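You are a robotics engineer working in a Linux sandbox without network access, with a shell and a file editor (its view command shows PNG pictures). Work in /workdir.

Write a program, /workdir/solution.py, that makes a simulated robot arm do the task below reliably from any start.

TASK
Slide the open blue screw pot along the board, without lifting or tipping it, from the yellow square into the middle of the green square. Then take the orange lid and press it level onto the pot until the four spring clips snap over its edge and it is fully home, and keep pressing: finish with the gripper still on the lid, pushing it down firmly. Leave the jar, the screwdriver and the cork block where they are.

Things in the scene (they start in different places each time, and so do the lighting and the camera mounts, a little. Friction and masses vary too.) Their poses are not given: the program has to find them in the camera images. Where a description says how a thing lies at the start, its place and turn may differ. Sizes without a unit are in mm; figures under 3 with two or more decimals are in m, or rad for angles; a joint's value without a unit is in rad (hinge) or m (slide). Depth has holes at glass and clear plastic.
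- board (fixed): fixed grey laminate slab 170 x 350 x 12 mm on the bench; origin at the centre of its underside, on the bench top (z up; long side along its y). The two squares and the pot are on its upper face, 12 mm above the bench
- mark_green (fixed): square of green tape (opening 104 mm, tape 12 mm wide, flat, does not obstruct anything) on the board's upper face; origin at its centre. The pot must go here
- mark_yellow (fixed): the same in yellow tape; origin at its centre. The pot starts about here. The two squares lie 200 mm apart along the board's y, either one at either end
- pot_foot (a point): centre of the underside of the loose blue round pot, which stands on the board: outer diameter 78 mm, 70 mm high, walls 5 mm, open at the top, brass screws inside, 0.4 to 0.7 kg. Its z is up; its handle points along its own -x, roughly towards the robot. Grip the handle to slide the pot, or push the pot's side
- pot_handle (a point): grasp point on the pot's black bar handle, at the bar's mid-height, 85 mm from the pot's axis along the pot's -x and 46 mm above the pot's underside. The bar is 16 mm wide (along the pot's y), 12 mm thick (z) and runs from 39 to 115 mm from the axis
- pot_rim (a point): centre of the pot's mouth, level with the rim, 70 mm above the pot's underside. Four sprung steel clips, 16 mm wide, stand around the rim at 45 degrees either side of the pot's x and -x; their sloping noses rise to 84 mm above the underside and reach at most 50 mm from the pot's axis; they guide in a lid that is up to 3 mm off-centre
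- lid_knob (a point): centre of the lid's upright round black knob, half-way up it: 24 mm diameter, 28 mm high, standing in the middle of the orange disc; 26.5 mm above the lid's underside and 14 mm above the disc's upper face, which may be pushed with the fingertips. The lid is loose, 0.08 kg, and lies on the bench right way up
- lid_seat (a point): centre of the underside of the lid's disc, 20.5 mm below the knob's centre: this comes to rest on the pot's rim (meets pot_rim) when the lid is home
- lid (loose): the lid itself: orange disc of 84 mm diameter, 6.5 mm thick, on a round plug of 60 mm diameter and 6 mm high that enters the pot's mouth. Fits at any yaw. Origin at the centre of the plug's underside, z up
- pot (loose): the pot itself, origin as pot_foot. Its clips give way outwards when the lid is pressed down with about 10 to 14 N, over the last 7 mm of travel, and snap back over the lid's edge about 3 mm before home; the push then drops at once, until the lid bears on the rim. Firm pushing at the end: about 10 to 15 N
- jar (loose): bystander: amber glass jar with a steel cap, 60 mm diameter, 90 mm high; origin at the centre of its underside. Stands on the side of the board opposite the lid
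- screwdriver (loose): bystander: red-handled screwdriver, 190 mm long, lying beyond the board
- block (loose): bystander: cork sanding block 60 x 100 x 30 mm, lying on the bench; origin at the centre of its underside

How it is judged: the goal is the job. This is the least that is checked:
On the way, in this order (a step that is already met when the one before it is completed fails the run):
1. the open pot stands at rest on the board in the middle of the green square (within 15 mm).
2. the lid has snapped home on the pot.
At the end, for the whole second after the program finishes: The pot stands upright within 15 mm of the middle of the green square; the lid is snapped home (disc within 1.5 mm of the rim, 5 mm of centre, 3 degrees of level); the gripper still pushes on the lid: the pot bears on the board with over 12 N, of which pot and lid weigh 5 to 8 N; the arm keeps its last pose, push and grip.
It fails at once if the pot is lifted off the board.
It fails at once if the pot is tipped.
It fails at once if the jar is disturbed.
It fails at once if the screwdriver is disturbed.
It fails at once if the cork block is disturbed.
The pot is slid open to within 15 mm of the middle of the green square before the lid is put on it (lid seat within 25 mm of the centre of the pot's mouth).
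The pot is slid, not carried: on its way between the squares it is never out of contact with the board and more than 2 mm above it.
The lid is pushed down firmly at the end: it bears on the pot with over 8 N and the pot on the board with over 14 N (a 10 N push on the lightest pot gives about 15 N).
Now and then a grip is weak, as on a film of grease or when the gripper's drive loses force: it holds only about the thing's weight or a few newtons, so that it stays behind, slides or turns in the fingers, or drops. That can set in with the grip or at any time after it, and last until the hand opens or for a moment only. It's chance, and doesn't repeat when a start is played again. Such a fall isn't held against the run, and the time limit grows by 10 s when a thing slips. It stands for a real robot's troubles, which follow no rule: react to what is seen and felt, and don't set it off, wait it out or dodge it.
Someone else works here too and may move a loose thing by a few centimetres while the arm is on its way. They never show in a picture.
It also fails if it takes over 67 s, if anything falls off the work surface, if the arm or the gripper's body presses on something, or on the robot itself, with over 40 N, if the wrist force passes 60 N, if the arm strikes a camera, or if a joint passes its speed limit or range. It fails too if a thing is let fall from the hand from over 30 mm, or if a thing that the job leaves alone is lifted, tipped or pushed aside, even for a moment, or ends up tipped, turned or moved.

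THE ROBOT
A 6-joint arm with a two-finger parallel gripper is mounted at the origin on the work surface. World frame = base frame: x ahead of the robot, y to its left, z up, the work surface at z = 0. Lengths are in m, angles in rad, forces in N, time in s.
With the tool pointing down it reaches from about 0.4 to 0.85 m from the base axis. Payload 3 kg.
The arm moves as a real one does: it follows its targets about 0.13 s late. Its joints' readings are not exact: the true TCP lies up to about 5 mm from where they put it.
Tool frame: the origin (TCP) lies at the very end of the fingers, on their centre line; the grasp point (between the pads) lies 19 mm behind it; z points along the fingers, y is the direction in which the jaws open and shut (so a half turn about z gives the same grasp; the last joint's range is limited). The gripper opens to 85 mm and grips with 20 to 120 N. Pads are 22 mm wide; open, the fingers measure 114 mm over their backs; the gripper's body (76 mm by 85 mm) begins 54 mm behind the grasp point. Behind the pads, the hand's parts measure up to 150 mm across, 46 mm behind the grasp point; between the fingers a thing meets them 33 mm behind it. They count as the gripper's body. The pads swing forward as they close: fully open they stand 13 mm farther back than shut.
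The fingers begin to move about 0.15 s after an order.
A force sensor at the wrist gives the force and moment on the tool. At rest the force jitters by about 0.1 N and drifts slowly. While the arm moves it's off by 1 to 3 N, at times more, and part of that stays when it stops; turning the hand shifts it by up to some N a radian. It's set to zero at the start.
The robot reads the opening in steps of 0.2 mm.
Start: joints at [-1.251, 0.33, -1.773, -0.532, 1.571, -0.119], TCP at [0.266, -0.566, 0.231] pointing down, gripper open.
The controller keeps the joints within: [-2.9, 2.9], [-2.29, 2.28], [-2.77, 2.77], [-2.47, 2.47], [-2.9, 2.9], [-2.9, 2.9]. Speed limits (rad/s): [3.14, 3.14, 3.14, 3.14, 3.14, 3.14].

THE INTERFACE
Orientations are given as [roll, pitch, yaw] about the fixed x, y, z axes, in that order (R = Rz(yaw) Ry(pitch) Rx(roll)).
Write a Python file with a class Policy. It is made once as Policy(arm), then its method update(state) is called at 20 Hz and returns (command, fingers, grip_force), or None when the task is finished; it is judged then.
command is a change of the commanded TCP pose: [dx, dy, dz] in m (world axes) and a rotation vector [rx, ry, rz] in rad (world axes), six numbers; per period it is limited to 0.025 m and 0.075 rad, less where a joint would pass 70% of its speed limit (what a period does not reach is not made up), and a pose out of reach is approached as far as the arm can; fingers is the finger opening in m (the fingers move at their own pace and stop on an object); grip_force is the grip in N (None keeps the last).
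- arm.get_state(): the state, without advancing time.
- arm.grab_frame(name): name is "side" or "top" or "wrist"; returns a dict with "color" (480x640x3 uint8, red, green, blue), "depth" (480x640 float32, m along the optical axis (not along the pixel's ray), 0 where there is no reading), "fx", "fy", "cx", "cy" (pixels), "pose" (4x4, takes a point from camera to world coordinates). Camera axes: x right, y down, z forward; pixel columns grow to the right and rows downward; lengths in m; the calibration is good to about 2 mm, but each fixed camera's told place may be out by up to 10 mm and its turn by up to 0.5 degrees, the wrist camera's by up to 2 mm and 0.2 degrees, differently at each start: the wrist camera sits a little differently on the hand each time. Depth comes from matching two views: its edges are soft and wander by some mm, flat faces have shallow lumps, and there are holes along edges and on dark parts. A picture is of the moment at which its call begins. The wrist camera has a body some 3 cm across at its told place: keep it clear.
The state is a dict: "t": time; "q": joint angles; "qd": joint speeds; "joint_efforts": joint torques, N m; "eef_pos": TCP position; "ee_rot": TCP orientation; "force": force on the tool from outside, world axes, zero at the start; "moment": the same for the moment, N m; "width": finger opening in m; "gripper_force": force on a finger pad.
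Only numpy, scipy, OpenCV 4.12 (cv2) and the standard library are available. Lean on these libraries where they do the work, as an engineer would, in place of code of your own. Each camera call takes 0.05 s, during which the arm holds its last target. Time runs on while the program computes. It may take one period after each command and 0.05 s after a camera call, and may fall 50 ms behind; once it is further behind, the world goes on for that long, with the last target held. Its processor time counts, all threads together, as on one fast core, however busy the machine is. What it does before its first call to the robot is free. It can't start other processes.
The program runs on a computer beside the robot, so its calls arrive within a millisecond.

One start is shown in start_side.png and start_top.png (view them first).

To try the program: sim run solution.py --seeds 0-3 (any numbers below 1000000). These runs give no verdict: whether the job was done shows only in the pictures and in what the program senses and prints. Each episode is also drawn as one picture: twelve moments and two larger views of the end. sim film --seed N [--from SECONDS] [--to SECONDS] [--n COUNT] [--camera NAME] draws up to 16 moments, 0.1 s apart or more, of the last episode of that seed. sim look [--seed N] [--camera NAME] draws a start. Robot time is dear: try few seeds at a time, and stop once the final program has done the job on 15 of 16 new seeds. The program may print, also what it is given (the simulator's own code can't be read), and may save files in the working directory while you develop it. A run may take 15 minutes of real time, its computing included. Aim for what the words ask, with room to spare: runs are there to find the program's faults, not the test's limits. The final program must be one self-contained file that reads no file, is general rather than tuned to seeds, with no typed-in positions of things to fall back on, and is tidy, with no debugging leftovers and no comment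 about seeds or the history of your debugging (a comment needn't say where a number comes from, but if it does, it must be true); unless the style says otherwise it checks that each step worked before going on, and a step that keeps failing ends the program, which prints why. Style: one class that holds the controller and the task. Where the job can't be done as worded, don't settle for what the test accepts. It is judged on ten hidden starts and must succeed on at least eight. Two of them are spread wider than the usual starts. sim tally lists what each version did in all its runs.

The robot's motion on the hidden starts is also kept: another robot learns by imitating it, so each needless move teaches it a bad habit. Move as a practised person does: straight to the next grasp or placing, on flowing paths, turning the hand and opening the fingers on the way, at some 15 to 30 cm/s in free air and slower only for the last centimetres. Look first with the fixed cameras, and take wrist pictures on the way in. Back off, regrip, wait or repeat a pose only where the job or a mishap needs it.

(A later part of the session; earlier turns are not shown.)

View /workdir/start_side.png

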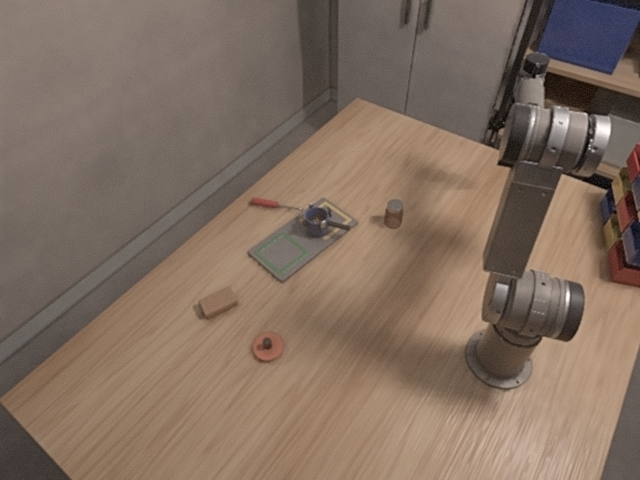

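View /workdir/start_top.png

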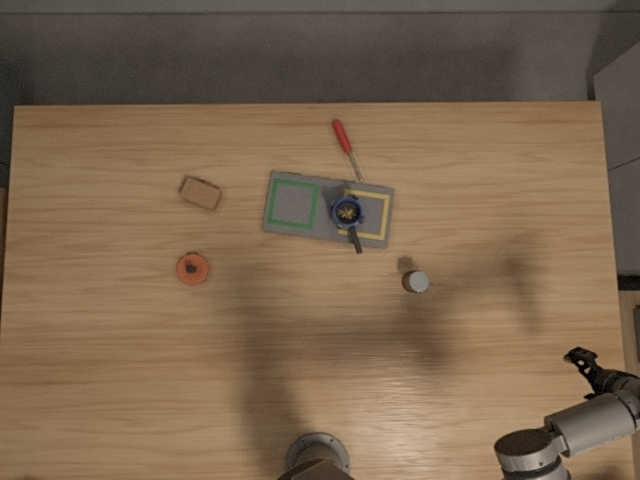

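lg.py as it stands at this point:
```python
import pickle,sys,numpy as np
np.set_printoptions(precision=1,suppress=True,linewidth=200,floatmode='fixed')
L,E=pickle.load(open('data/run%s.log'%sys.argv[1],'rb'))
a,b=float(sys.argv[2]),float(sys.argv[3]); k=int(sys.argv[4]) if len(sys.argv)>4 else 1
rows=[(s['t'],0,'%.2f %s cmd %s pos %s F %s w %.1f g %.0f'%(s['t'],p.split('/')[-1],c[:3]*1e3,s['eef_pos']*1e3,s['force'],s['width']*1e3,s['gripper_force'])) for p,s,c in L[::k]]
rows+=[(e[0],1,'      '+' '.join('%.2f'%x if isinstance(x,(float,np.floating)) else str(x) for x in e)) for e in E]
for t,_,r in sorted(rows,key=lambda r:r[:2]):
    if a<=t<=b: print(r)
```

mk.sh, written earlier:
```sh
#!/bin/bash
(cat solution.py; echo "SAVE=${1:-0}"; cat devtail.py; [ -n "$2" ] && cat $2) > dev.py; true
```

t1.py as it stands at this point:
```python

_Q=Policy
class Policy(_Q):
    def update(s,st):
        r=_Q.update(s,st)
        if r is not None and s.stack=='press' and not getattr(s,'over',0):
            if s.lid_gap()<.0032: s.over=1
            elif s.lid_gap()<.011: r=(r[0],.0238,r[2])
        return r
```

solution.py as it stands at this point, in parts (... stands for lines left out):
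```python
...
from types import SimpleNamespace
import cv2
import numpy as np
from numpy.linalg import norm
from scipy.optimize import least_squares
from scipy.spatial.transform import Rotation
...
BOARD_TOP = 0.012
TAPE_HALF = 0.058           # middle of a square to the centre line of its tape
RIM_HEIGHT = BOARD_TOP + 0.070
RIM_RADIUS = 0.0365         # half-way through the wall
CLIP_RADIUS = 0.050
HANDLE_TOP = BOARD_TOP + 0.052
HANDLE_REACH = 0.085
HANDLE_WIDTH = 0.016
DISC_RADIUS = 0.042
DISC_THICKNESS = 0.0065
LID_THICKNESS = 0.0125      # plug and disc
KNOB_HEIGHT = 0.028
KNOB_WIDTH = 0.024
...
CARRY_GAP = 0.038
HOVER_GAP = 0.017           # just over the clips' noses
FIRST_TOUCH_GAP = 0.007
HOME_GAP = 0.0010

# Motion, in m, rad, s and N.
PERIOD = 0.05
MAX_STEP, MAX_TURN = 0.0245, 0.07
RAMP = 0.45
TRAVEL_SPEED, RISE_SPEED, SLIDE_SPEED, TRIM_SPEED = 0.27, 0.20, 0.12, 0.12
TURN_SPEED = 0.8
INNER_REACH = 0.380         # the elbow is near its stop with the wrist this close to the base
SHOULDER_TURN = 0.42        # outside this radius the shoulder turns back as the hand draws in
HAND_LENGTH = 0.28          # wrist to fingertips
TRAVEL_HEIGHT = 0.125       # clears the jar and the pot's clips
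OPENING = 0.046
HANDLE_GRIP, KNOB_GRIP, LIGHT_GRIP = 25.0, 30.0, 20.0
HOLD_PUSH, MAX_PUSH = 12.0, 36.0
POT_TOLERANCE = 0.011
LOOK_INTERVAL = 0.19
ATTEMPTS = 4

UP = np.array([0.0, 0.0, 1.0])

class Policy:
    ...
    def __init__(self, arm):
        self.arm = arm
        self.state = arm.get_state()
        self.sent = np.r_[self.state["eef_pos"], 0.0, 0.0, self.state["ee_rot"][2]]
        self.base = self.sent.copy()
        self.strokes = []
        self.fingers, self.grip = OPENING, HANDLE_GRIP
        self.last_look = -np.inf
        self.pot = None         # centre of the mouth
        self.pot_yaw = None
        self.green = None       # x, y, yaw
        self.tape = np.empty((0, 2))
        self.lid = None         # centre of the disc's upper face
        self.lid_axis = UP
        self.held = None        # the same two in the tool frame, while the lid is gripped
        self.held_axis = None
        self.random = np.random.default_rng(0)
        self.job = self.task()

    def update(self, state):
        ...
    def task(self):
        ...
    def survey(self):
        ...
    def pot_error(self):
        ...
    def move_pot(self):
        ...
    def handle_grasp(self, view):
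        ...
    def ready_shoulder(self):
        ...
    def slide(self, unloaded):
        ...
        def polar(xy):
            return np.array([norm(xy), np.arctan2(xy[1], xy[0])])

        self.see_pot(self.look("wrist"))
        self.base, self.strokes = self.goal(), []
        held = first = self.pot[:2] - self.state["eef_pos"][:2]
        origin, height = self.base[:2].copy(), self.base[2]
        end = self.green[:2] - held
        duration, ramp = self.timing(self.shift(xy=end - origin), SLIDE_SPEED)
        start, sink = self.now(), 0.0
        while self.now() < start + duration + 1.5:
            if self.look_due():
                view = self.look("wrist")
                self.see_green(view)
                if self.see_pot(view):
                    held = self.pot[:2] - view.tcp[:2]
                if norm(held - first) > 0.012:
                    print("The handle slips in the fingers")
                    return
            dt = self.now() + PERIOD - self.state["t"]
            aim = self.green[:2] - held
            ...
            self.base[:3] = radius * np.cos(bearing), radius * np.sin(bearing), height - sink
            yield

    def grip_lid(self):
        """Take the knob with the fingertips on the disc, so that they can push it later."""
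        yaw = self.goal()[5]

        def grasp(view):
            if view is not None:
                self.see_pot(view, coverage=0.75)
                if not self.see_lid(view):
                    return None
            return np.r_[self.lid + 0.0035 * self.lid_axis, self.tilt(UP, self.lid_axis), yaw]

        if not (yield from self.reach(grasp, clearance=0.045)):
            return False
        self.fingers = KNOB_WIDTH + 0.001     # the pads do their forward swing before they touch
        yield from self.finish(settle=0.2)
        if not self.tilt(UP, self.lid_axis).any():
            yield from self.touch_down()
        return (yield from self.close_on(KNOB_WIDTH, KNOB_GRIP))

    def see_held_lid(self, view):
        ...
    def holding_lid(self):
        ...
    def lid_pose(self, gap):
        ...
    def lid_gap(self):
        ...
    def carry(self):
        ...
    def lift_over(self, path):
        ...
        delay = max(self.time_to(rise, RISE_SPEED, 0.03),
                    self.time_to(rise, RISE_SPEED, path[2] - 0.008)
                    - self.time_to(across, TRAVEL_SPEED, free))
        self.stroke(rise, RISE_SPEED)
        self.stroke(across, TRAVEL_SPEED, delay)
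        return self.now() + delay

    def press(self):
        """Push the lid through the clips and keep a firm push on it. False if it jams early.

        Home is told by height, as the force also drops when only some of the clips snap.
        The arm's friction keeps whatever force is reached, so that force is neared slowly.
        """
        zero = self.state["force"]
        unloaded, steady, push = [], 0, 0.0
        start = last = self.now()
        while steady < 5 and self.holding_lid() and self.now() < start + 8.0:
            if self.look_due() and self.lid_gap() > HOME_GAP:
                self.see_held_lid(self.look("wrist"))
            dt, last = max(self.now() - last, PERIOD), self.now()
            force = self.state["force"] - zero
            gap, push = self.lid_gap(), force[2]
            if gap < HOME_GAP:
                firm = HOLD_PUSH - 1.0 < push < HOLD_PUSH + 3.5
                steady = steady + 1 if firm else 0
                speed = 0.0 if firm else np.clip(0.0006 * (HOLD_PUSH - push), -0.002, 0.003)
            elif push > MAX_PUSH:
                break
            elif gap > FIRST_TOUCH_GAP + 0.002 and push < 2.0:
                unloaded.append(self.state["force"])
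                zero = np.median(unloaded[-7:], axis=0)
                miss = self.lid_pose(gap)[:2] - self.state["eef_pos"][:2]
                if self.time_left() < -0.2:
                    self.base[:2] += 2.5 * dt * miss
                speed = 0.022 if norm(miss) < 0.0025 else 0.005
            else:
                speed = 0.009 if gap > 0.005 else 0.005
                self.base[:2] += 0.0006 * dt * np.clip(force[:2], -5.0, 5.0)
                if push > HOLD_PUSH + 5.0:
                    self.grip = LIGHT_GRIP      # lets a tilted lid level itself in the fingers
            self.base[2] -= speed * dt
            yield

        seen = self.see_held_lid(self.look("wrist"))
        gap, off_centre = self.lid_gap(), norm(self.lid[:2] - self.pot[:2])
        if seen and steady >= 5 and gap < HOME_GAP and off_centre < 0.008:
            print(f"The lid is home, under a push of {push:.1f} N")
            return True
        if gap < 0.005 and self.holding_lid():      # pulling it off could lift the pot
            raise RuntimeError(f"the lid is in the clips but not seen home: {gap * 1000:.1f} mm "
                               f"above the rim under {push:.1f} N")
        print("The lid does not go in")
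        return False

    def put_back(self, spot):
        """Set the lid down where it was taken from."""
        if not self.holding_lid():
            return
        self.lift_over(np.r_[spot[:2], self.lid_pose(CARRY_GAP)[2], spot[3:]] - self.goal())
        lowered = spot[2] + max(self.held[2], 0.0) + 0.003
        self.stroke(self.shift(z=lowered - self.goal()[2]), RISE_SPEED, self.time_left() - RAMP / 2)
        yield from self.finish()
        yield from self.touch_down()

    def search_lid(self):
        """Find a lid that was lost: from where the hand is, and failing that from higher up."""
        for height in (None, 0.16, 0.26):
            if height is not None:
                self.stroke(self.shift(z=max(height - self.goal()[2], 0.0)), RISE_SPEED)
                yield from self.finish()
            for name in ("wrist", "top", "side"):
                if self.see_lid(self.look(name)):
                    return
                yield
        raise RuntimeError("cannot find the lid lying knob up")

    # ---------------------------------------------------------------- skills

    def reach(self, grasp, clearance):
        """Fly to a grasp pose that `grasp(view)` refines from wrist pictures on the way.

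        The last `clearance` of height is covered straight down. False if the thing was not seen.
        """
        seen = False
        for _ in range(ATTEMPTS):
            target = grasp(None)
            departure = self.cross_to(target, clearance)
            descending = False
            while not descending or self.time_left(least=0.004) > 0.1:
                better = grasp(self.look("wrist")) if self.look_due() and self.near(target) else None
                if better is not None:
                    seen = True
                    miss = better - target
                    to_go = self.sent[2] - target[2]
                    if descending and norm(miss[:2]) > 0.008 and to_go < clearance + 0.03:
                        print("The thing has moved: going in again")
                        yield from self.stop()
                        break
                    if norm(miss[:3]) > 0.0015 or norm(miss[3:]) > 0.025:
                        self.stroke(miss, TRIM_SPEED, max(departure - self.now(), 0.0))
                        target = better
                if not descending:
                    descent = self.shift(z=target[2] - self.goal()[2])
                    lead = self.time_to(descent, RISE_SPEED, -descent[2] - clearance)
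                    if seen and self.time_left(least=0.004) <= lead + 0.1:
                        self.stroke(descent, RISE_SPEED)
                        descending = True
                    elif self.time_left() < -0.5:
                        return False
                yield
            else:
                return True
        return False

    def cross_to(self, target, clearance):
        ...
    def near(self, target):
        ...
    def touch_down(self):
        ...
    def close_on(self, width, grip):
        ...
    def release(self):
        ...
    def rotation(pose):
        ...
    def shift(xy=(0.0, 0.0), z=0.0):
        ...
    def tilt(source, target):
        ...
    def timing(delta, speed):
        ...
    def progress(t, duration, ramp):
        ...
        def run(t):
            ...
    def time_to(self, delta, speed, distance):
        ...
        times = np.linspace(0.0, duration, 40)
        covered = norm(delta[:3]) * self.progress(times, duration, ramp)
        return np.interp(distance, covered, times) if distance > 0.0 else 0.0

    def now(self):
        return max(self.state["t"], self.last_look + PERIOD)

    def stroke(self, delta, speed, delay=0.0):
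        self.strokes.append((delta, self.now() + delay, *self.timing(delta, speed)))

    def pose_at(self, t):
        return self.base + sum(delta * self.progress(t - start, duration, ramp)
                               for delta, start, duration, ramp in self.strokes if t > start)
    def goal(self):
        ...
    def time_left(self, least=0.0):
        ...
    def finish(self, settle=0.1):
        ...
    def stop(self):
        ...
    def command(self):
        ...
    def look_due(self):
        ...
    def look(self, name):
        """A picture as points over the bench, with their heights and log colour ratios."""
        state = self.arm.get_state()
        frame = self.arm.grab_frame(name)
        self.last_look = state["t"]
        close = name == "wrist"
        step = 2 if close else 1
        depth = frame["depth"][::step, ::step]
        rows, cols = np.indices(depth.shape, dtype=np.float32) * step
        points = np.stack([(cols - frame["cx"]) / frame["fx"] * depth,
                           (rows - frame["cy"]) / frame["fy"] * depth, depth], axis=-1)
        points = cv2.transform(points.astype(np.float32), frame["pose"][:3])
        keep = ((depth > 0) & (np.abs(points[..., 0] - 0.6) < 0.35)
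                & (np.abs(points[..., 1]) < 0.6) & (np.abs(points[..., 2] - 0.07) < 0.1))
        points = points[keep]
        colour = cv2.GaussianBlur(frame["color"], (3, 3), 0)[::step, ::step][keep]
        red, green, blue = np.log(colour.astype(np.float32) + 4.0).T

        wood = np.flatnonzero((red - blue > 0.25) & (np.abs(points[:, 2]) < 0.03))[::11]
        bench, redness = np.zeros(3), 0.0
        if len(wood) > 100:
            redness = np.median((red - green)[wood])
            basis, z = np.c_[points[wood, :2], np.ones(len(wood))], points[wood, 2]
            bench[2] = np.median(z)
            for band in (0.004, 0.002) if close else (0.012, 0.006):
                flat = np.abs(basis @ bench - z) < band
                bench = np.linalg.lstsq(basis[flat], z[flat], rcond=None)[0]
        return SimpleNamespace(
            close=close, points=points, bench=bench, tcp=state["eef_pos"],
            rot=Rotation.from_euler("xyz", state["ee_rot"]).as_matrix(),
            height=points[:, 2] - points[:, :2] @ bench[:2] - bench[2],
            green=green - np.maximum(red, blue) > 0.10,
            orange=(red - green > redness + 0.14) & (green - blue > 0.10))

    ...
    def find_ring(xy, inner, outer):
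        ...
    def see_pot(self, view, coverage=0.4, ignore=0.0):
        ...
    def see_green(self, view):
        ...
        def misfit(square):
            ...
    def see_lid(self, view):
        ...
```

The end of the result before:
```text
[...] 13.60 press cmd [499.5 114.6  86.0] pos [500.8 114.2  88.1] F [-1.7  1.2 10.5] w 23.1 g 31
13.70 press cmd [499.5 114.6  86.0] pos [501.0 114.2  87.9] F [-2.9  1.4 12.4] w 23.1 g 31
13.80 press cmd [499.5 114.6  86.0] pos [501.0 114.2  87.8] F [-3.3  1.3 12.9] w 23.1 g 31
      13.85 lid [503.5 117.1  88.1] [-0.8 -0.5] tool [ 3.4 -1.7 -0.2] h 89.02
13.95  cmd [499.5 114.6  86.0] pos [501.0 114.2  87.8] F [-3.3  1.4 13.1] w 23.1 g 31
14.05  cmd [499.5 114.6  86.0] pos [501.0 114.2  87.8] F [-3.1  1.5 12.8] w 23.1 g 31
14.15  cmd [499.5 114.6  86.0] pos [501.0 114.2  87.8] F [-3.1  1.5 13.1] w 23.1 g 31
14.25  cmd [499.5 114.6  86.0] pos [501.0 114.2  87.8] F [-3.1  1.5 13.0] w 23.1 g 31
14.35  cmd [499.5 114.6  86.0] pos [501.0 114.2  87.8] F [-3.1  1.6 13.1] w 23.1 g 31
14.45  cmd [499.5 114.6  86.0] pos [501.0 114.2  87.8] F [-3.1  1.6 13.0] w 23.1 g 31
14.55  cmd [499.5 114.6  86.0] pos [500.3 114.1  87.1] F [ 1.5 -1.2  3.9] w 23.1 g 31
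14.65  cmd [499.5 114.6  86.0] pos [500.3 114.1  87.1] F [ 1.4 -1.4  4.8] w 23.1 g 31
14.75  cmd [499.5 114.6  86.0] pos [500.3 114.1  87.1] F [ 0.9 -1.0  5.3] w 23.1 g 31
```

```bash
cd /workdir; python3 - <<'E'
s=open('solution.py').read()
def rep(a,b):
    global s
    assert s.count(a)==1,a
    s=s.replace(a,b)
a=s.index("    def press("); b=s.index("    def put_back(")
s=s[:a]+'''    def press(self):
        """Press the lid home and keep a firm push on it. False if it jams above the clips."""
        zero = yield from self.lower_lid()
        for attempt in range(3):
            pushed = yield from self.push_home(zero, SEAT_PUSH if attempt else 0.0)
            view = self.look("wrist")
            if not (self.see_held_lid(view) and pushed):
                break
            # One clip can hold its side of the lid up while the middle is all but home.
            slant = norm(self.lid_axis[:2] + view.bench[:2])
            proud = self.lid_gap() + slant * DISC_RADIUS
            if proud < (0.0013 if attempt else 0.0007) and norm(self.lid[:2] - self.pot[:2]) < 0.008:
                print(f"The lid is home, under a push of {self.state['force'][2] - zero[2]:.1f} N")
                return True
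            print(f"The lid's edge stands {proud * 1000:.1f} mm proud: pushing harder")
        if self.holding_lid() and self.lid_gap() < 0.005:   # pulling it off could lift the pot
            raise RuntimeError("the lid is in the clips but does not go home")
        print("The lid does not go in")
        return False

    def lower_lid(self):
        """Lower the lid, centred, to just over its first touch. Returns the unloaded force."""
        unloaded = [self.state["force"]]
        deadline = self.now() + 3.0
        while self.lid_gap() > FIRST_TOUCH_GAP + 0.002 and self.now() < deadline:
            if self.state["force"][2] > np.median(unloaded, axis=0)[2] + 3.0:
                break
            unloaded.append(self.state["force"])
            if self.look_due():
                self.see_held_lid(self.look("wrist"))
            miss = self.lid_pose(0.0)[:2] - self.state["eef_pos"][:2]
            if self.time_left() < -0.2:
                self.base[:2] += 2.5 * self.cycle() * miss
            self.base[2] -= self.cycle() * (0.022 if norm(miss) < 0.0025 else 0.005)
            yield
        return np.median(unloaded[-7:], axis=0)

    def push_home(self, zero, least_peak):
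        """Push until the lid is down and the force has reached `least_peak`, then hold it steady.

        Home is told by height, as the force also drops when only some of the clips snap. The
        arm's friction keeps whatever force is reached, so the final one is neared slowly.
        """
        peak, steady = 0.0, 0
        deadline = self.now() + 9.0
        while steady < 5:
            if self.look_due() and self.lid_gap() > HOME_GAP:
                self.see_held_lid(self.look("wrist"))
            force, gap = self.state["force"] - zero, self.lid_gap()
            push = force[2]
            peak = max(peak, push)
            if self.now() > deadline or not self.holding_lid():
                return False
            if gap < HOME_GAP and peak >= least_peak:
                firm = HOLD_PUSH - 1.0 < push < HOLD_PUSH + 3.5
                steady = steady + 1 if firm else 0
                speed = 0.0 if firm else np.clip(0.0006 * (HOLD_PUSH - push), -0.0015, 0.003)
            elif push > MAX_PUSH:
                return False
            else:
                speed = 0.009 if gap > 0.005 else 0.005 if gap > HOME_GAP else 0.003
                self.base[:2] += 0.0006 * self.cycle() * np.clip(force[:2], -5.0, 5.0)
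                if push > HOLD_PUSH + 5.0:
                    self.grip = LIGHT_GRIP      # lets a tilted lid level itself in the fingers
            self.base[2] -= speed * self.cycle()
            yield
        return True

'''+s[b:]
rep("HOLD_PUSH, MAX_PUSH = 12.0, 36.0","HOLD_PUSH, SEAT_PUSH, MAX_PUSH = 12.3, 19.0, 36.0")
rep('''    def stroke(self, delta''','''    def cycle(self):
        """Length of this control cycle, which a picture doubles."""
        return self.now() + PERIOD - self.state["t"]

    def stroke(self, delta''')
rep('''dt = self.now() + PERIOD - self.state["t"]
            aim''','''dt = self.cycle()
            aim''')
open('solution.py','w').write(s)
s=open('t1.py').read().replace("s.stack=='press'","s.stack.startswith('press')")
s+='''    def push_home(s,z,l):
        r=yield from _Q.push_home(s,z,l)
        v=s.look('wrist'); _P.see_lid(s,v); print('  h %.2f slant %.2f'%(1e3*(s.lid[2]-v.bench@[*s.lid[:2],1]),42*norm(s.lid_axis[:2]+v.bench[:2])),np.round(s.state['force']-z,1))
        if l==0 and FORCE: r=yield from s.push_home(z,19.)
        return r
'''
open('t1.py','w').write(s)
E
./mk.sh 0 t1.py; echo FORCE=0 >>dev.py; sim run dev.py --seeds 26,14 | grep -v -e printed: -e drawn | sed 's/peaks (.*limit)//';  echo FORCE=1 >>dev.py; sim run dev.py --seeds 29,9 | grep -v -e printed: -e drawn | sed 's/peaks (.*limit)//'; python3 lg.py 6478 13.5 20 3 | cut -c1-110
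```

```text
seed 26: ran (19.85 s)
  : {'wrist_N': 18.55, 'joint_speed': 0.35}
    The lid slipped out of the fingers
      h 88.63 slant 0.52 [-3.9  1.7 13. ]
    The lid is home, under a push of 13.0 N
    tag 6668 reach@0.0 finish@3.0 close_on@3.5 slide@4.0 release@6.3 reach@6.5 finish@9.1 touch_down@9.3 close_on@9.9 carry@10.2 stop@10.9 release@11.1 reach@11.3 finish@12.4 touch_down@12.7 close_on@13.2 carry@13.6 lower_lid@15.4 push_home@16.1 @17.4 cpu max 0.065
    slide dz -1.1 0.0 Fz -0.9 15.1 rim 81.7 82.1 poterr 1.2 lid-green 0.8 endF [12.3 11.8 11.9 11.7] lat [-3.7  1.6]
seed 14: ran (17.05 s)
  : {'wrist_N': 28.51, 'joint_speed': 0.41}
      h 88.98 slant 0.52 [ 0.1  1.5 11.9]
    The lid's edge stands 1.0 mm proud: pushing harder
      h 88.50 slant 0.02 [ 0.2  0.2 13.1]
    The lid is home, under a push of 13.1 N
    tag 5118 reach@0.0 finish@2.6 close_on@3.1 slide@3.6 release@5.8 reach@6.0 finish@8.7 touch_down@9.0 close_on@9.2 carry@9.6 lower_lid@11.8 push_home@12.3 @14.6 cpu max 0.069
    slide dz -0.9 0.2 Fz -2.2 2.8 rim 81.9 82.0 poterr 1.9 lid-green 1.7 endF [12.5 12.6 12.5 12.3] lat [0.4 0.5]
2 run
seed 29: ran (20.3 s)
  : {'wrist_N': 26.82, 'joint_speed': 0.3}
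      h 88.66 slant 0.13 [ 1.3  1.8 12.5]
      h 88.71 slant 0.18 [ 3.  -1.1 14.9]
    The lid is home, under a push of 14.9 N
    tag 6478 reach@0.0 finish@3.5 close_on@4.0 slide@4.4 release@7.1 reach@7.3 finish@9.2 touch_down@9.5 close_on@10.1 carry@10.4 lower_lid@12.1 push_home@12.7 push_home@14.2 @17.9 cpu max 0.072
    slide dz -1.9 0.0 Fz -1.9 10.1 rim 82.1 82.8 poterr 2.4 lid-green 2.4 endF [14.1 14.  14.3 14.3] lat [-1.  -0.4]
seed 9: ran (20.15 s)
  : {'wrist_N': 30.97, 'joint_speed': 0.37}; upsets: ['lid was moved 22 mm at 7.7 s']
      h 88.92 slant 0.73 [ 0.8  1.8 13. ]
      h 88.47 slant 0.26 [ 4.2 -0.5 14.8]
    The lid is home, under a push of 14.8 N
    tag 3938 reach@0.0 finish@2.8 close_on@3.3 slide@3.8 release@5.5 reach@5.8 finish@8.6 touch_down@8.9 close_on@9.4 carry@9.8 lower_lid@12.4 push_home@13.2 push_home@14.3 @17.7 cpu max 0.069
    slide dz -1.5 0.0 Fz -1.3 11.6 rim 81.8 82.5 poterr 0.4 lid-green 0.7 endF [14.  14.4 14.  14.1] lat [3.5 0.7]
2 run
13.55 push_home cmd [ 587.0 -156.2   85.5] pos [ 587.7 -156.6   87.6] F [-3.4  1.9  7.3] w 23.1 g 30
13.70 push_home cmd [ 587.0 -156.2   85.3] pos [ 588.0 -156.6   87.4] F [-4.3  0.3  2.3] w 23.1 g 29
13.85 push_home cmd [ 587.0 -156.2   85.2] pos [ 588.1 -156.7   87.2] F [-2.3  1.9 10.5] w 23.1 g 31
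14.00 push_home cmd [ 587.0 -156.2   85.2] pos [ 588.1 -156.7   87.2] F [-2.5  2.6 11.7] w 23.1 g 31
14.15 push_home cmd [ 587.0 -156.1   84.9] pos [ 588.1 -156.7   87.2] F [-2.5  2.5 11.7] w 23.1 g 31
14.35 push_home cmd [ 587.2 -155.9   84.5] pos [ 588.3 -156.7   87.1] F [-2.5  3.2 14.8] w 23.1 g 32
14.50 push_home cmd [ 587.2 -155.8   84.5] pos [ 588.5 -156.8   87.0] F [-7.7  4.7 22.4] w 23.1 g 34
14.65 push_home cmd [ 587.2 -155.8   84.7] pos [ 588.5 -156.8   87.0] F [-8.4  4.3 23.1] w 23.1 g 34
14.80 push_home cmd [ 587.2 -155.8   84.9] pos [ 588.5 -156.9   87.0] F [-8.1  4.5 23.0] w 23.1 g 34
14.95 push_home cmd [ 587.2 -155.8   85.1] pos [ 588.5 -156.8   87.0] F [-8.2  4.5 22.9] w 23.1 g 34
15.10 push_home cmd [ 587.2 -155.8   85.4] pos [ 588.6 -156.8   87.1] F [-8.5  4.3 22.9] w 23.1 g 34
15.25 push_home cmd [ 587.2 -155.8   85.6] pos [ 588.5 -156.8   87.0] F [-8.3  4.3 22.9] w 23.1 g 34
15.40 push_home cmd [ 587.2 -155.8   85.8] pos [ 588.5 -156.8   87.0] F [-8.4  4.3 22.9] w 23.1 g 34
15.55 push_home cmd [ 587.2 -155.8   86.0] pos [ 588.6 -156.8   87.1] F [-8.4  4.3 22.9] w 23.1 g 34
15.70 push_home cmd [ 587.2 -155.8   86.3] pos [ 588.5 -156.8   87.0] F [-8.3  4.5 23.0] w 23.1 g 34
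15.85 push_home cmd [ 587.2 -155.8   86.5] pos [ 588.5 -156.8   87.0] F [-8.3  4.5 23.1] w 23.1 g 34
16.00 push_home cmd [ 587.2 -155.8   86.7] pos [ 588.5 -156.8   87.0] F [-8.4  4.5 22.9] w 23.1 g 34
16.15 push_home cmd [ 587.2 -155.8   86.9] pos [ 588.5 -156.8   87.0] F [-8.3  4.3 22.9] w 23.1 g 34
16.30 push_home cmd [ 587.2 -155.8   87.2] pos [ 588.5 -156.9   87.0] F [-8.3  4.4 23.0] w 23.1 g 34
16.45 push_home cmd [ 587.2 -155.8   87.4] pos [ 588.5 -156.9   87.1] F [-8.2  4.3 22.7] w 23.1 g 34
16.60 push_home cmd [ 587.2 -155.8   87.6] pos [ 588.5 -156.9   87.0] F [-8.1  4.2 22.8] w 23.1 g 34
16.75 push_home cmd [ 587.2 -155.8   87.8] pos [ 588.5 -156.8   87.0] F [-8.3  4.4 22.9] w 23.1 g 34
16.90 push_home cmd [ 587.2 -155.8   88.1] pos [ 588.5 -156.9   87.0] F [-8.4  4.3 22.9] w 23.1 g 34
17.05 push_home cmd [ 587.2 -155.8   88.3] pos [ 588.5 -156.9   87.1] F [-8.3  4.6 22.8] w 23.1 g 34
17.20 push_home cmd [ 587.2 -155.8   88.5] pos [ 588.4 -156.8   87.1] F [-2.6  2.1 20.2] w 23.1 g 33
17.35 push_home cmd [ 587.2 -155.8   88.7] pos [ 588.3 -156.8   87.1] F [-1.2  0.4 17.7] w 23.1 g 33
17.50 push_home cmd [ 587.2 -155.8   89.0] pos [ 588.2 -156.7   87.2] F [-1.0  0.1 16.0] w 23.1 g 32
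17.65 push_home cmd [ 587.2 -155.8   89.0] pos [ 588.0 -156.7   87.2] F [-0.9 -0.3 14.6] w 23.1 g 32
17.80 push_home cmd [ 587.2 -155.8   89.0] pos [ 588.0 -156.7   87.2] F [-0.9 -0.3 14.1] w 23.1 g 31
      17.90 lid [ 588.4 -155.4   87.2] [ 0.1 -0.2] tool [ 0.7 -1.1  0.0] h 88.65
18.05  cmd [ 587.2 -155.8   89.0] pos [ 588.0 -156.7   87.2] F [-0.9 -0.3 14.0] w 23.1 g 31
18.20  cmd [ 587.2 -155.8   89.0] pos [ 588.0 -156.7   87.2] F [-1.1 -0.5 14.0] w 23.1 g 31
18.35  cmd [ 587.2 -155.8   89.0] pos [ 588.0 -156.7   87.2] F [-0.8 -0.3 14.3] w 23.1 g 31
18.50  cmd [ 587.2 -155.8   89.0] pos [ 588.0 -156.7   87.2] F [-0.9 -0.1 14.2] w 23.1 g 31
18.65  cmd [ 587.2 -155.8   89.0] pos [ 588.0 -156.6   87.2] F [-0.9 -0.5 14.3] w 23.1 g 31
18.80  cmd [ 587.2 -155.8   89.0] pos [ 588.0 -156.7   87.2] F [-0.8 -0.2 14.1] w 23.1 g 31
18.95  cmd [ 587.2 -155.8   89.0] pos [ 588.0 -156.7   87.2] F [-0.8 -0.4 14.2] w 23.1 g 31
```

```bash
cd /workdir; cat > t2.py <<'E'

_Q=Policy
class Policy(_Q):
    def survey(s):
        _Q.survey(s); s.pot[:2]+=[.025,-.03]; s.pot_yaw+=.2
    def see_green(s,v):
        if not getattr(s,'over',0): _Q.see_green(s,v)
    def update(s,st):
        if s.stack=='carry' and not getattr(s,'over',0) and norm(st['eef_pos'][:2]-s.pot[:2])<.11:
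            s.over=1; s.green[:2]+=[.015,.02]
        return _Q.update(s,st)
E
./mk.sh 0 t2.py; sim run dev.py --seeds 37 | grep -v -e printed: | sed 's/peaks (.*limit)//'
cat > t3.py <<'E'

_Q=Policy
class Policy(_Q):
    def update(s,st):
        r=_Q.update(s,st)
        if s.stack=='carry' and not getattr(s,'over',0) and norm(st['eef_pos'][:2]-s.pot[:2])<DIST:
            s.over=st['t']
        if r is not None and getattr(s,'over',0) and st['t']<s.over+.3: r=(r[0],.0246,r[2])
        return r
E
./mk.sh 1 t3.py; echo DIST=.2 >> dev.py; sim run dev.py --seeds 38 | grep -v -e printed: | sed 's/peaks (.*limit)//'
```

```text
seed 37: ran (37.8 s)
  : {'wrist_N': 16.92, 'joint_speed': 0.22}
    The lid slipped out of the fingers
    The pot has been moved: putting the lid back
    The lid slipped out of the fingers
    The lid is home, under a push of 12.8 N
    tag 0170 reach@0.0 finish@4.0 close_on@4.2 slide@4.7 release@6.2 reach@6.5 finish@9.2 touch_down@9.4 close_on@9.7 carry@10.0 stop@10.6 release@10.8 reach@11.0 finish@12.1 touch_down@12.4 close_on@12.8 carry@13.1 stop@15.1 finish@15.3 touch_down@18.4 release@19.2 reach@19.4 finish@22.4 close_on@22.5 slide@22.9 release@23.8 reach@24.0 finish@26.7 touch_down@27.0 close_on@27.4 carry@27.6 stop@28.2 release@28.4 reach@28.6 finish@29.8 touch_down@30.0 close_on@30.4 carry@30.6 lower_lid@33.4 push_home@34.0 @35.4 cpu max 0.054
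    slide dz -1.5 0.1 Fz -1.9 11.6 rim 81.6 82.3 poterr 1.7 lid-green 2.4 endF [12.1 12.  12.2 12.4] lat [-2.8 -2.1]
seed 37 drawn, picture: /workdir/pics/film_76_37.png
1 run
seed 38: ran (22.2 s)
  : {'wrist_N': 16.01, 'joint_speed': 0.29}; upsets: ['lid was moved 34 mm at 0.9 s']
    The lid slipped out of the fingers
    The lid is home, under a push of 13.1 N
    tag 5789 reach@0.0 finish@3.2 close_on@3.4 slide@3.9 release@6.0 reach@6.3 finish@9.4 touch_down@9.7 close_on@10.2 carry@10.6 stop@13.3 release@13.5 reach@13.7 finish@14.8 touch_down@15.2 close_on@15.7 carry@15.9 lower_lid@17.9 push_home@18.4 @19.8 cpu max 0.048
    slide dz -0.7 0.0 Fz 3.6 9.5 rim 81.8 82.1 poterr 1.8 lid-green 2.0 endF [12.3 12.5 12.5 12.3] lat [-3.1 -0.5]
seed 38 drawn, picture: /workdir/pics/film_77_38.png
1 run
```

```bash
cd /workdir; python3 lg.py 5789 12.4 16.4 2 | cut -c1-120; python3 lg.py 0170 14.8 19.5 3 | cut -c1-110; sim film --seed 38 --from 12.8 --to 15.8 --n 12 --camera wrist
```

```text
12.50 carry cmd [541.3  13.9 124.6] pos [533.7 -44.6 125.0] F [ 0.6 -1.8 -0.6] w 23.1 g 30
      12.55 lid [534.8 -29.2 125.3] [ 0.5 -0.1] tool [-0.2 -0.4  0.0] h 126.72
12.65 carry cmd [547.4  53.9 124.6] pos [540.3  -3.2 127.8] F [ 1.0 -0.2 -1.0] w 23.1 g 30
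12.75 carry cmd [553.0  91.5 124.6] pos [545.1  23.5 128.3] F [ 0.6 -0.9 -1.4] w 23.1 g 30
      12.75 lid [544.8  24.8 128.3] [-0.1  0.1] tool [ 0.0 -1.3  0.0] h 129.65
12.90 carry cmd [557.4 120.6 124.6] pos [551.2  62.0 128.4] F [ 0.2 -1.6 -0.1] w 24.6 g 0
      12.95 pot [568.8 197.5  80.0] 16.62 [571.4 198.8  41.8] rim 81.30
      12.95 lid [552.0  75.0 101.8] [0.3 2.8] tool [-2.4  1.2 26.7] h 103.14
13.05 carry cmd [563.4 159.9 125.2] pos [557.8 103.4 128.6] F [-0.2 -0.7 -0.7] w 24.6 g 0
13.15 carry cmd [568.0 188.0 132.5] pos [562.3 129.9 128.8] F [ 1.3  0.1 -0.0] w 24.6 g 0
      13.15 pot [568.8 197.5  80.0] 15.31 [571.4 198.8  41.8] rim 81.40
      13.15 lid [552.0  97.6  24.3] [-0.5  2.2] tool [-19.6  28.1 104.4] h 25.58
13.30 stop cmd [569.4 195.3 139.6] pos [567.6 163.8 131.7] F [ 0.2 -0.2 -0.3] w 11.3 g 0
13.40 stop cmd [569.9 197.5 142.8] pos [570.1 181.8 137.3] F [0.8 0.6 0.1] w 0.2 g 0
13.50 release cmd [569.9 197.5 142.8] pos [570.2 190.9 139.5] F [0.1 1.3 0.3] w 0.0 g 0
13.60 release cmd [569.9 197.5 142.8] pos [569.9 194.5 140.2] F [ 0.2  0.5 -0.1] w 0.0 g 0
13.70 reach cmd [569.9 197.4 142.7] pos [569.7 195.8 140.7] F [ 0.6  0.4 -0.2] w 5.9 g 0
      13.70 lid [549.9  96.3  23.2] [0.4 0.1] tool [-48.2  93.5 114.1] h 24.32
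13.85 reach cmd [569.2 193.9 142.1] pos [569.9 196.7 142.2] F [ 0.2  0.2 -0.2] w 28.3 g 0
      13.90 pot [569.0 198.8  80.5] 15.79 [571.4 198.8  41.8] rim 81.69
      13.90 lid [549.9  96.3  23.2] [0.3 0.1] tool [-49.1  94.4 115.9] h 24.33
14.00 reach cmd [565.2 173.6 138.5] pos [570.2 196.8 143.8] F [ 0.8  0.4 -0.5] w 45.8 g 0
14.10 reach cmd [558.7 140.5 127.2] pos [567.5 189.6 142.2] F [1.3 2.3 0.1] w 46.0 g 0
      14.10 pot [569.1 198.7  80.5] 16.13 [571.4 198.8  41.8] rim 81.64
      14.10 lid [551.8  94.5  23.2] [0.4 0.1] tool [-43.6  90.3 115.7] h 24.39
14.25 reach cmd [555.0 116.5 111.1] pos [562.9 164.0 135.6] F [0.9 0.7 1.6] w 46.0 g 0
      14.30 pot [569.3 198.4  80.5] 16.85 [571.4 198.8  41.8] rim 81.73
      14.30 lid [550.4  96.3  23.1] [ 0.1 -0.0] tool [-26.6  51.6 107.0] h 24.35
14.40 reach cmd [552.0  97.6  80.5] pos [558.5 128.4 122.5] F [-0.1 -0.7  0.6] w 46.0 g 0
14.50 reach cmd [550.4  96.2  50.9] pos [556.7 111.5 104.6] F [ 0.1 -0.4 -0.0] w 46.0 g 0
      14.50 pot [569.8 197.9  80.5] 15.78 [571.4 198.8  41.8] rim 81.46
      14.50 lid [551.2  96.6  23.2] [0.5 0.0] tool [-10.5  13.2  81.2] h 24.44
14.65 reach cmd [550.4  96.3  36.5] pos [554.2  99.8  75.6] F [ 0.5 -0.8  0.4] w 46.0 g 0
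      14.70 lid [551.8  95.9  23.3] [0.3 0.1] tool [-3.3  2.5 41.8] h 24.41
14.80 reach cmd [550.4  96.3  27.2] pos [553.0  98.4  48.9] F [ 0.7  0.5 -0.5] w 46.0 g 0
14.90 finish cmd [550.4  96.3  26.6] pos [552.8  98.3  38.7] F [ 0.2  0.9 -0.4] w 46.0 g 0
15.00 finish cmd [550.4  96.3  26.6] pos [552.2  97.6  32.5] F [ 0.5  0.6 -0.8] w 46.0 g 0
15.10 finish cmd [550.4  96.3  26.6] pos [551.7  97.1  30.0] F [ 0.8  0.6 -0.4] w 32.7 g 0
15.20 touch_down cmd [550.4  96.3  25.7] pos [551.5  96.7  28.9] F [ 0.8  0.2 -0.1] w 25.0 g 0
15.30 touch_down cmd [550.4  96.3  24.8] pos [551.3  96.6  27.9] F [0.5 0.5 0.1] w 25.0 g 0
15.40 touch_down cmd [550.4  96.3  23.9] pos [550.6  96.4  26.4] F [ 0.5 -0.1 -0.3] w 25.0 g 0
15.50 touch_down cmd [550.4  96.3  23.0] pos [550.3  96.1  25.2] F [0.7 0.7 0.2] w 25.0 g 0
15.60 touch_down cmd [550.4  96.3  22.1] pos [550.2  96.1  24.2] F [0.6 0.2 0.2] w 25.0 g 0
15.70 close_on cmd [550.4  96.3  24.6] pos [550.1  96.0  23.2] F [-0.8  0.2  5.4] w 25.0 g 3
15.80 close_on cmd [550.4  96.3  24.6] pos [550.1  96.0  23.3] F [0.5 0.4 1.9] w 25.0 g 1
15.90 close_on cmd [550.4  96.3  24.6] pos [550.2  96.0  23.4] F [-0.5  0.6 15.1] w 23.1 g 31
      15.95 lid [552.0  97.5  23.4] [0.4 0.1] tool [ 2.1 -0.9 -0.0] h 11.87
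16.05 carry cmd [550.4  96.3  25.4] pos [550.2  96.0  23.3] F [-0.2  0.4 15.3] w 23.1 g 31
16.15 carry cmd [550.4  96.3  35.5] pos [550.2  96.1  23.4] F [-0.2  0.6 15.2] w 23.1 g 31
      16.15 lid [552.0  97.7  23.4] [0.4 0.0] tool [ 2.2 -1.1 -0.0] h 12.00
16.30 carry cmd [550.4  96.3  50.4] pos [550.2  96.0  26.9] F [ 0.8  0.2 -2.0] w 23.1 g 29
      16.35 lid [552.0  97.2  31.9] [ 0.5 -0.0] tool [ 2.0 -0.6  0.0] h 32.95
      14.85 pot [670.5 -74.1  78.1] 9.92 [670.8 -74.3  76.6] rim 81.60
      14.85 lid [ 611.5 -196.0  127.1] [-0.2 -0.0] tool [ 0.2 -1.4  2.2] h 130.77
14.95 carry cmd [ 648.2 -120.2  124.8] pos [ 623.7 -173.0  129.3] F [ 1.0 -3.2  0.1] w 23.1 g 31
      15.05 pot [670.5 -74.1  78.1] 5.81 [685.8 -54.3  76.6] rim 81.78
15.15 stop cmd [659.3 -98.2 124.8] pos [ 648.1 -125.5  129.4] F [ 1.6 -1.4 -0.3] w 23.1 g 31
15.30 finish cmd [660.3 -96.1 124.8] pos [ 657.1 -106.0  127.8] F [ 0.7 -2.6 -1.2] w 23.1 g 31
15.45 finish cmd [660.3 -96.1 124.8] pos [659.9 -98.7 126.5] F [ 0.9 -2.3 -0.8] w 23.1 g 31
15.60 finish cmd [660.3 -96.2 124.8] pos [660.3 -97.1 125.8] F [ 1.0 -2.4 -1.2] w 23.1 g 31
15.75 finish cmd [ 656.8 -103.2  124.8] pos [660.3 -96.8 125.6] F [ 1.0 -2.2 -0.9] w 23.1 g 31
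15.90 finish cmd [ 644.7 -127.2  124.8] pos [659.5 -99.0 125.2] F [ 2.7 -1.4  1.2] w 23.1 g 31
16.05 finish cmd [ 627.0 -162.4  124.8] pos [ 647.1 -120.5  122.0] F [ 1.0 -1.1 -1.2] w 23.1 g 31
16.20 finish cmd [ 608.8 -198.6  124.8] pos [ 630.8 -154.4  122.6] F [ 1.3 -2.7 -1.2] w 23.1 g 31
16.35 finish cmd [ 590.6 -234.8  124.8] pos [ 612.9 -190.5  122.7] F [ 0.0 -2.3 -1.0] w 23.1 g 31
16.50 finish cmd [ 572.4 -271.0  124.8] pos [ 594.9 -226.7  122.8] F [ 0.6 -2.3 -1.7] w 23.1 g 31
16.65 finish cmd [ 554.2 -307.2  124.8] pos [ 576.8 -262.9  122.8] F [ 1.3 -2.6 -0.9] w 23.1 g 31
16.80 finish cmd [ 536.1 -343.4  124.8] pos [ 558.6 -299.0  122.8] F [ 1.1 -2.5  0.8] w 23.1 g 31
16.95 finish cmd [ 517.9 -379.5  124.8] pos [ 538.9 -333.9  123.2] F [ 0.3 -3.1 -1.2] w 23.1 g 31
17.10 finish cmd [ 501.2 -412.7  124.8] pos [ 522.2 -371.0  126.9] F [ 0.2 -2.6 -0.5] w 23.1 g 31
17.25 finish cmd [ 492.0 -431.0  124.5] pos [ 505.2 -404.5  126.9] F [ 0.7 -4.2 -0.5] w 23.1 g 31
17.40 finish cmd [ 490.4 -434.2  116.8] pos [ 494.5 -426.0  126.0] F [ 0.2 -3.6 -0.6] w 23.1 g 31
17.55 finish cmd [ 490.4 -434.2   94.8] pos [ 490.1 -431.8  117.0] F [ 0.1 -2.2 -0.9] w 23.1 g 31
17.70 finish cmd [ 490.4 -434.2   65.2] pos [ 492.7 -436.1  101.6] F [ 1.3 -2.1  1.0] w 23.1 g 31
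17.85 finish cmd [ 490.4 -434.2   37.1] pos [ 492.8 -436.4   73.5] F [ 0.8 -1.5 -1.7] w 23.1 g 31
18.00 finish cmd [ 490.4 -434.2   20.7] pos [ 492.7 -436.4   45.4] F [ 1.0 -2.4 -1.2] w 23.1 g 31
18.15 finish cmd [ 490.4 -434.2   17.4] pos [ 492.1 -435.7   26.3] F [ 0.6 -2.5 -1.5] w 23.1 g 31
18.30 finish cmd [ 490.4 -434.2   17.4] pos [ 491.6 -435.4   20.0] F [ 1.0 -2.0 -0.9] w 23.1 g 31
18.45 touch_down cmd [ 490.4 -434.2   16.0] pos [ 491.0 -434.9   18.5] F [ 1.0 -2.3 -0.8] w 23.1 g 31
18.60 touch_down cmd [ 490.4 -434.2   14.7] pos [ 490.7 -434.7   17.2] F [ 1.1 -2.5 -0.5] w 23.1 g 31
18.75 touch_down cmd [ 490.4 -434.2   13.3] pos [ 490.6 -434.5   15.6] F [ 0.7 -2.3 -0.6] w 23.1 g 31
18.90 touch_down cmd [ 490.4 -434.2   12.0] pos [ 490.4 -434.4   14.1] F [ 1.0 -2.4 -0.5] w 23.1 g 31
19.05 touch_down cmd [ 490.4 -434.2   10.6] pos [ 490.3 -434.2   12.5] F [ 1.0 -2.2 -0.8] w 23.1 g 31
19.20 release cmd [ 490.4 -434.2   12.3] pos [ 490.2 -434.2   11.3] F [-0.4 -0.6  7.4] w 23.1 g 33
19.35 release cmd [ 490.4 -434.2   12.3] pos [ 490.4 -434.4   11.3] F [-0.3 -0.6  8.2] w 23.1 g 33
      19.40 lid [ 490.1 -431.7    9.1] [ 0.1 -0.3] tool [ 0.1 -2.6  2.1] h 12.40
picture: /workdir/pics/part_1_38.png
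```

```bash
cd /workdir; python3 - <<'E'
s=open('solution.py').read()
def rep(a,b):
    global s
    assert s.count(a)==1,a
    s=s.replace(a,b)
rep('''        wood = np.flatnonzero((red - blue > 0.25) & (np.abs(points[:, 2]) < 0.03))[::11]
        bench, redness = np.zeros(3), 0.0
        if len(wood) > 100:
            redness = np.median((red - green)[wood])
''','''        wood = np.flatnonzero((red - blue > 0.25) & (red - green < 0.36)
                              & (np.abs(points[:, 2]) < (0.008 if close else 0.03)))[::11]
        bench = np.zeros(3)     # z = bench @ [x, y, 1]
        if len(wood) > 100:
            self.bench_redness = np.median((red - green)[wood])
''')
rep("red - green > redness + 0.14","red - green > self.bench_redness + 0.14")
rep("        self.random = ","        self.bench_redness = 0.0\n        self.random = ")
rep('''        def grasp(view):
            if view is not None:
                self.see_pot(view, coverage=0.75)
                if not self.see_lid(view):
                    return None
''','''        def grasp(view):
            nonlocal yaw
            if view is not None:
                self.see_pot(view, coverage=0.75)
                if not self.see_lid(view):
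                    return None
            apart = self.pot[:2] - self.lid[:2]
            if DISC_RADIUS < norm(apart) < 0.125:   # turn the hand's narrow side to the pot
                yaw += (np.arctan2(apart[1], apart[0]) - yaw + np.pi / 2) % np.pi - np.pi / 2
''')
rep('''                    if descending and norm(miss[:2]) > 0.008 and to_go < clearance + 0.03:
''','''                    late = norm(miss[:2]) > 0.008 and to_go < clearance + 0.03
                    if descending and (late or norm(miss[3:]) > 0.3):
''')
rep("TURN_SPEED = 0.8","TURN_SPEED = 0.9")
open('solution.py','w').write(s)
E
rm data/run*; for p in "39 .17" "40 .10" "41 .03"; do set -- $p; ./mk.sh 1 t3.py; echo DIST=$2 >> dev.py; sim run dev.py --seeds $1 | grep -v -e printed: | sed 's/peaks (.*limit)//'; done
```

```text
seed 39: ran (15.05 s)
  : {'wrist_N': 14.55, 'joint_speed': 0.28}
    The lid is home, under a push of 13.6 N
    tag 0353 reach@0.0 finish@3.3 close_on@3.5 slide@3.9 release@5.8 reach@6.0 finish@8.0 touch_down@8.3 close_on@8.8 carry@9.1 lower_lid@10.8 push_home@11.3 @12.7 cpu max 0.048
    slide dz -0.7 0.0 Fz 4.4 10.6 rim 81.8 82.2 poterr 3.6 lid-green 3.5 endF [12.7 12.9 13.  12.9] lat [-4.5 -0.7]
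seed 39 drawn, picture: /workdir/pics/film_78_39.png
1 run
seed 40: stopped at 10.59 s: the force at the wrist passed 60 N (10.59 s)
  : {'wrist_N': 60.06, 'joint_speed': 0.3}
seed 40 drawn, picture: /workdir/pics/film_79_40.png
1 run
seed 41: ran (17.2 s)
  : {'wrist_N': 22.93, 'joint_speed': 0.28}; upsets: ['lid was moved 15 mm at 3.0 s']
    The lid is home, under a push of 15.7 N
    tag 4617 reach@0.0 finish@3.8 close_on@3.9 slide@4.3 release@6.2 reach@6.5 finish@8.2 touch_down@8.5 close_on@9.2 carry@9.4 lower_lid@11.2 push_home@11.3 @14.8 cpu max 0.043
    slide dz -1.2 0.0 Fz 0.6 11.1 rim 81.9 82.4 poterr 2.5 lid-green 0.5 endF [16.7 16.6 16.8 16.7] lat [-3.8 -1.8]
seed 41 drawn, picture: /workdir/pics/film_80_41.png
1 run
```

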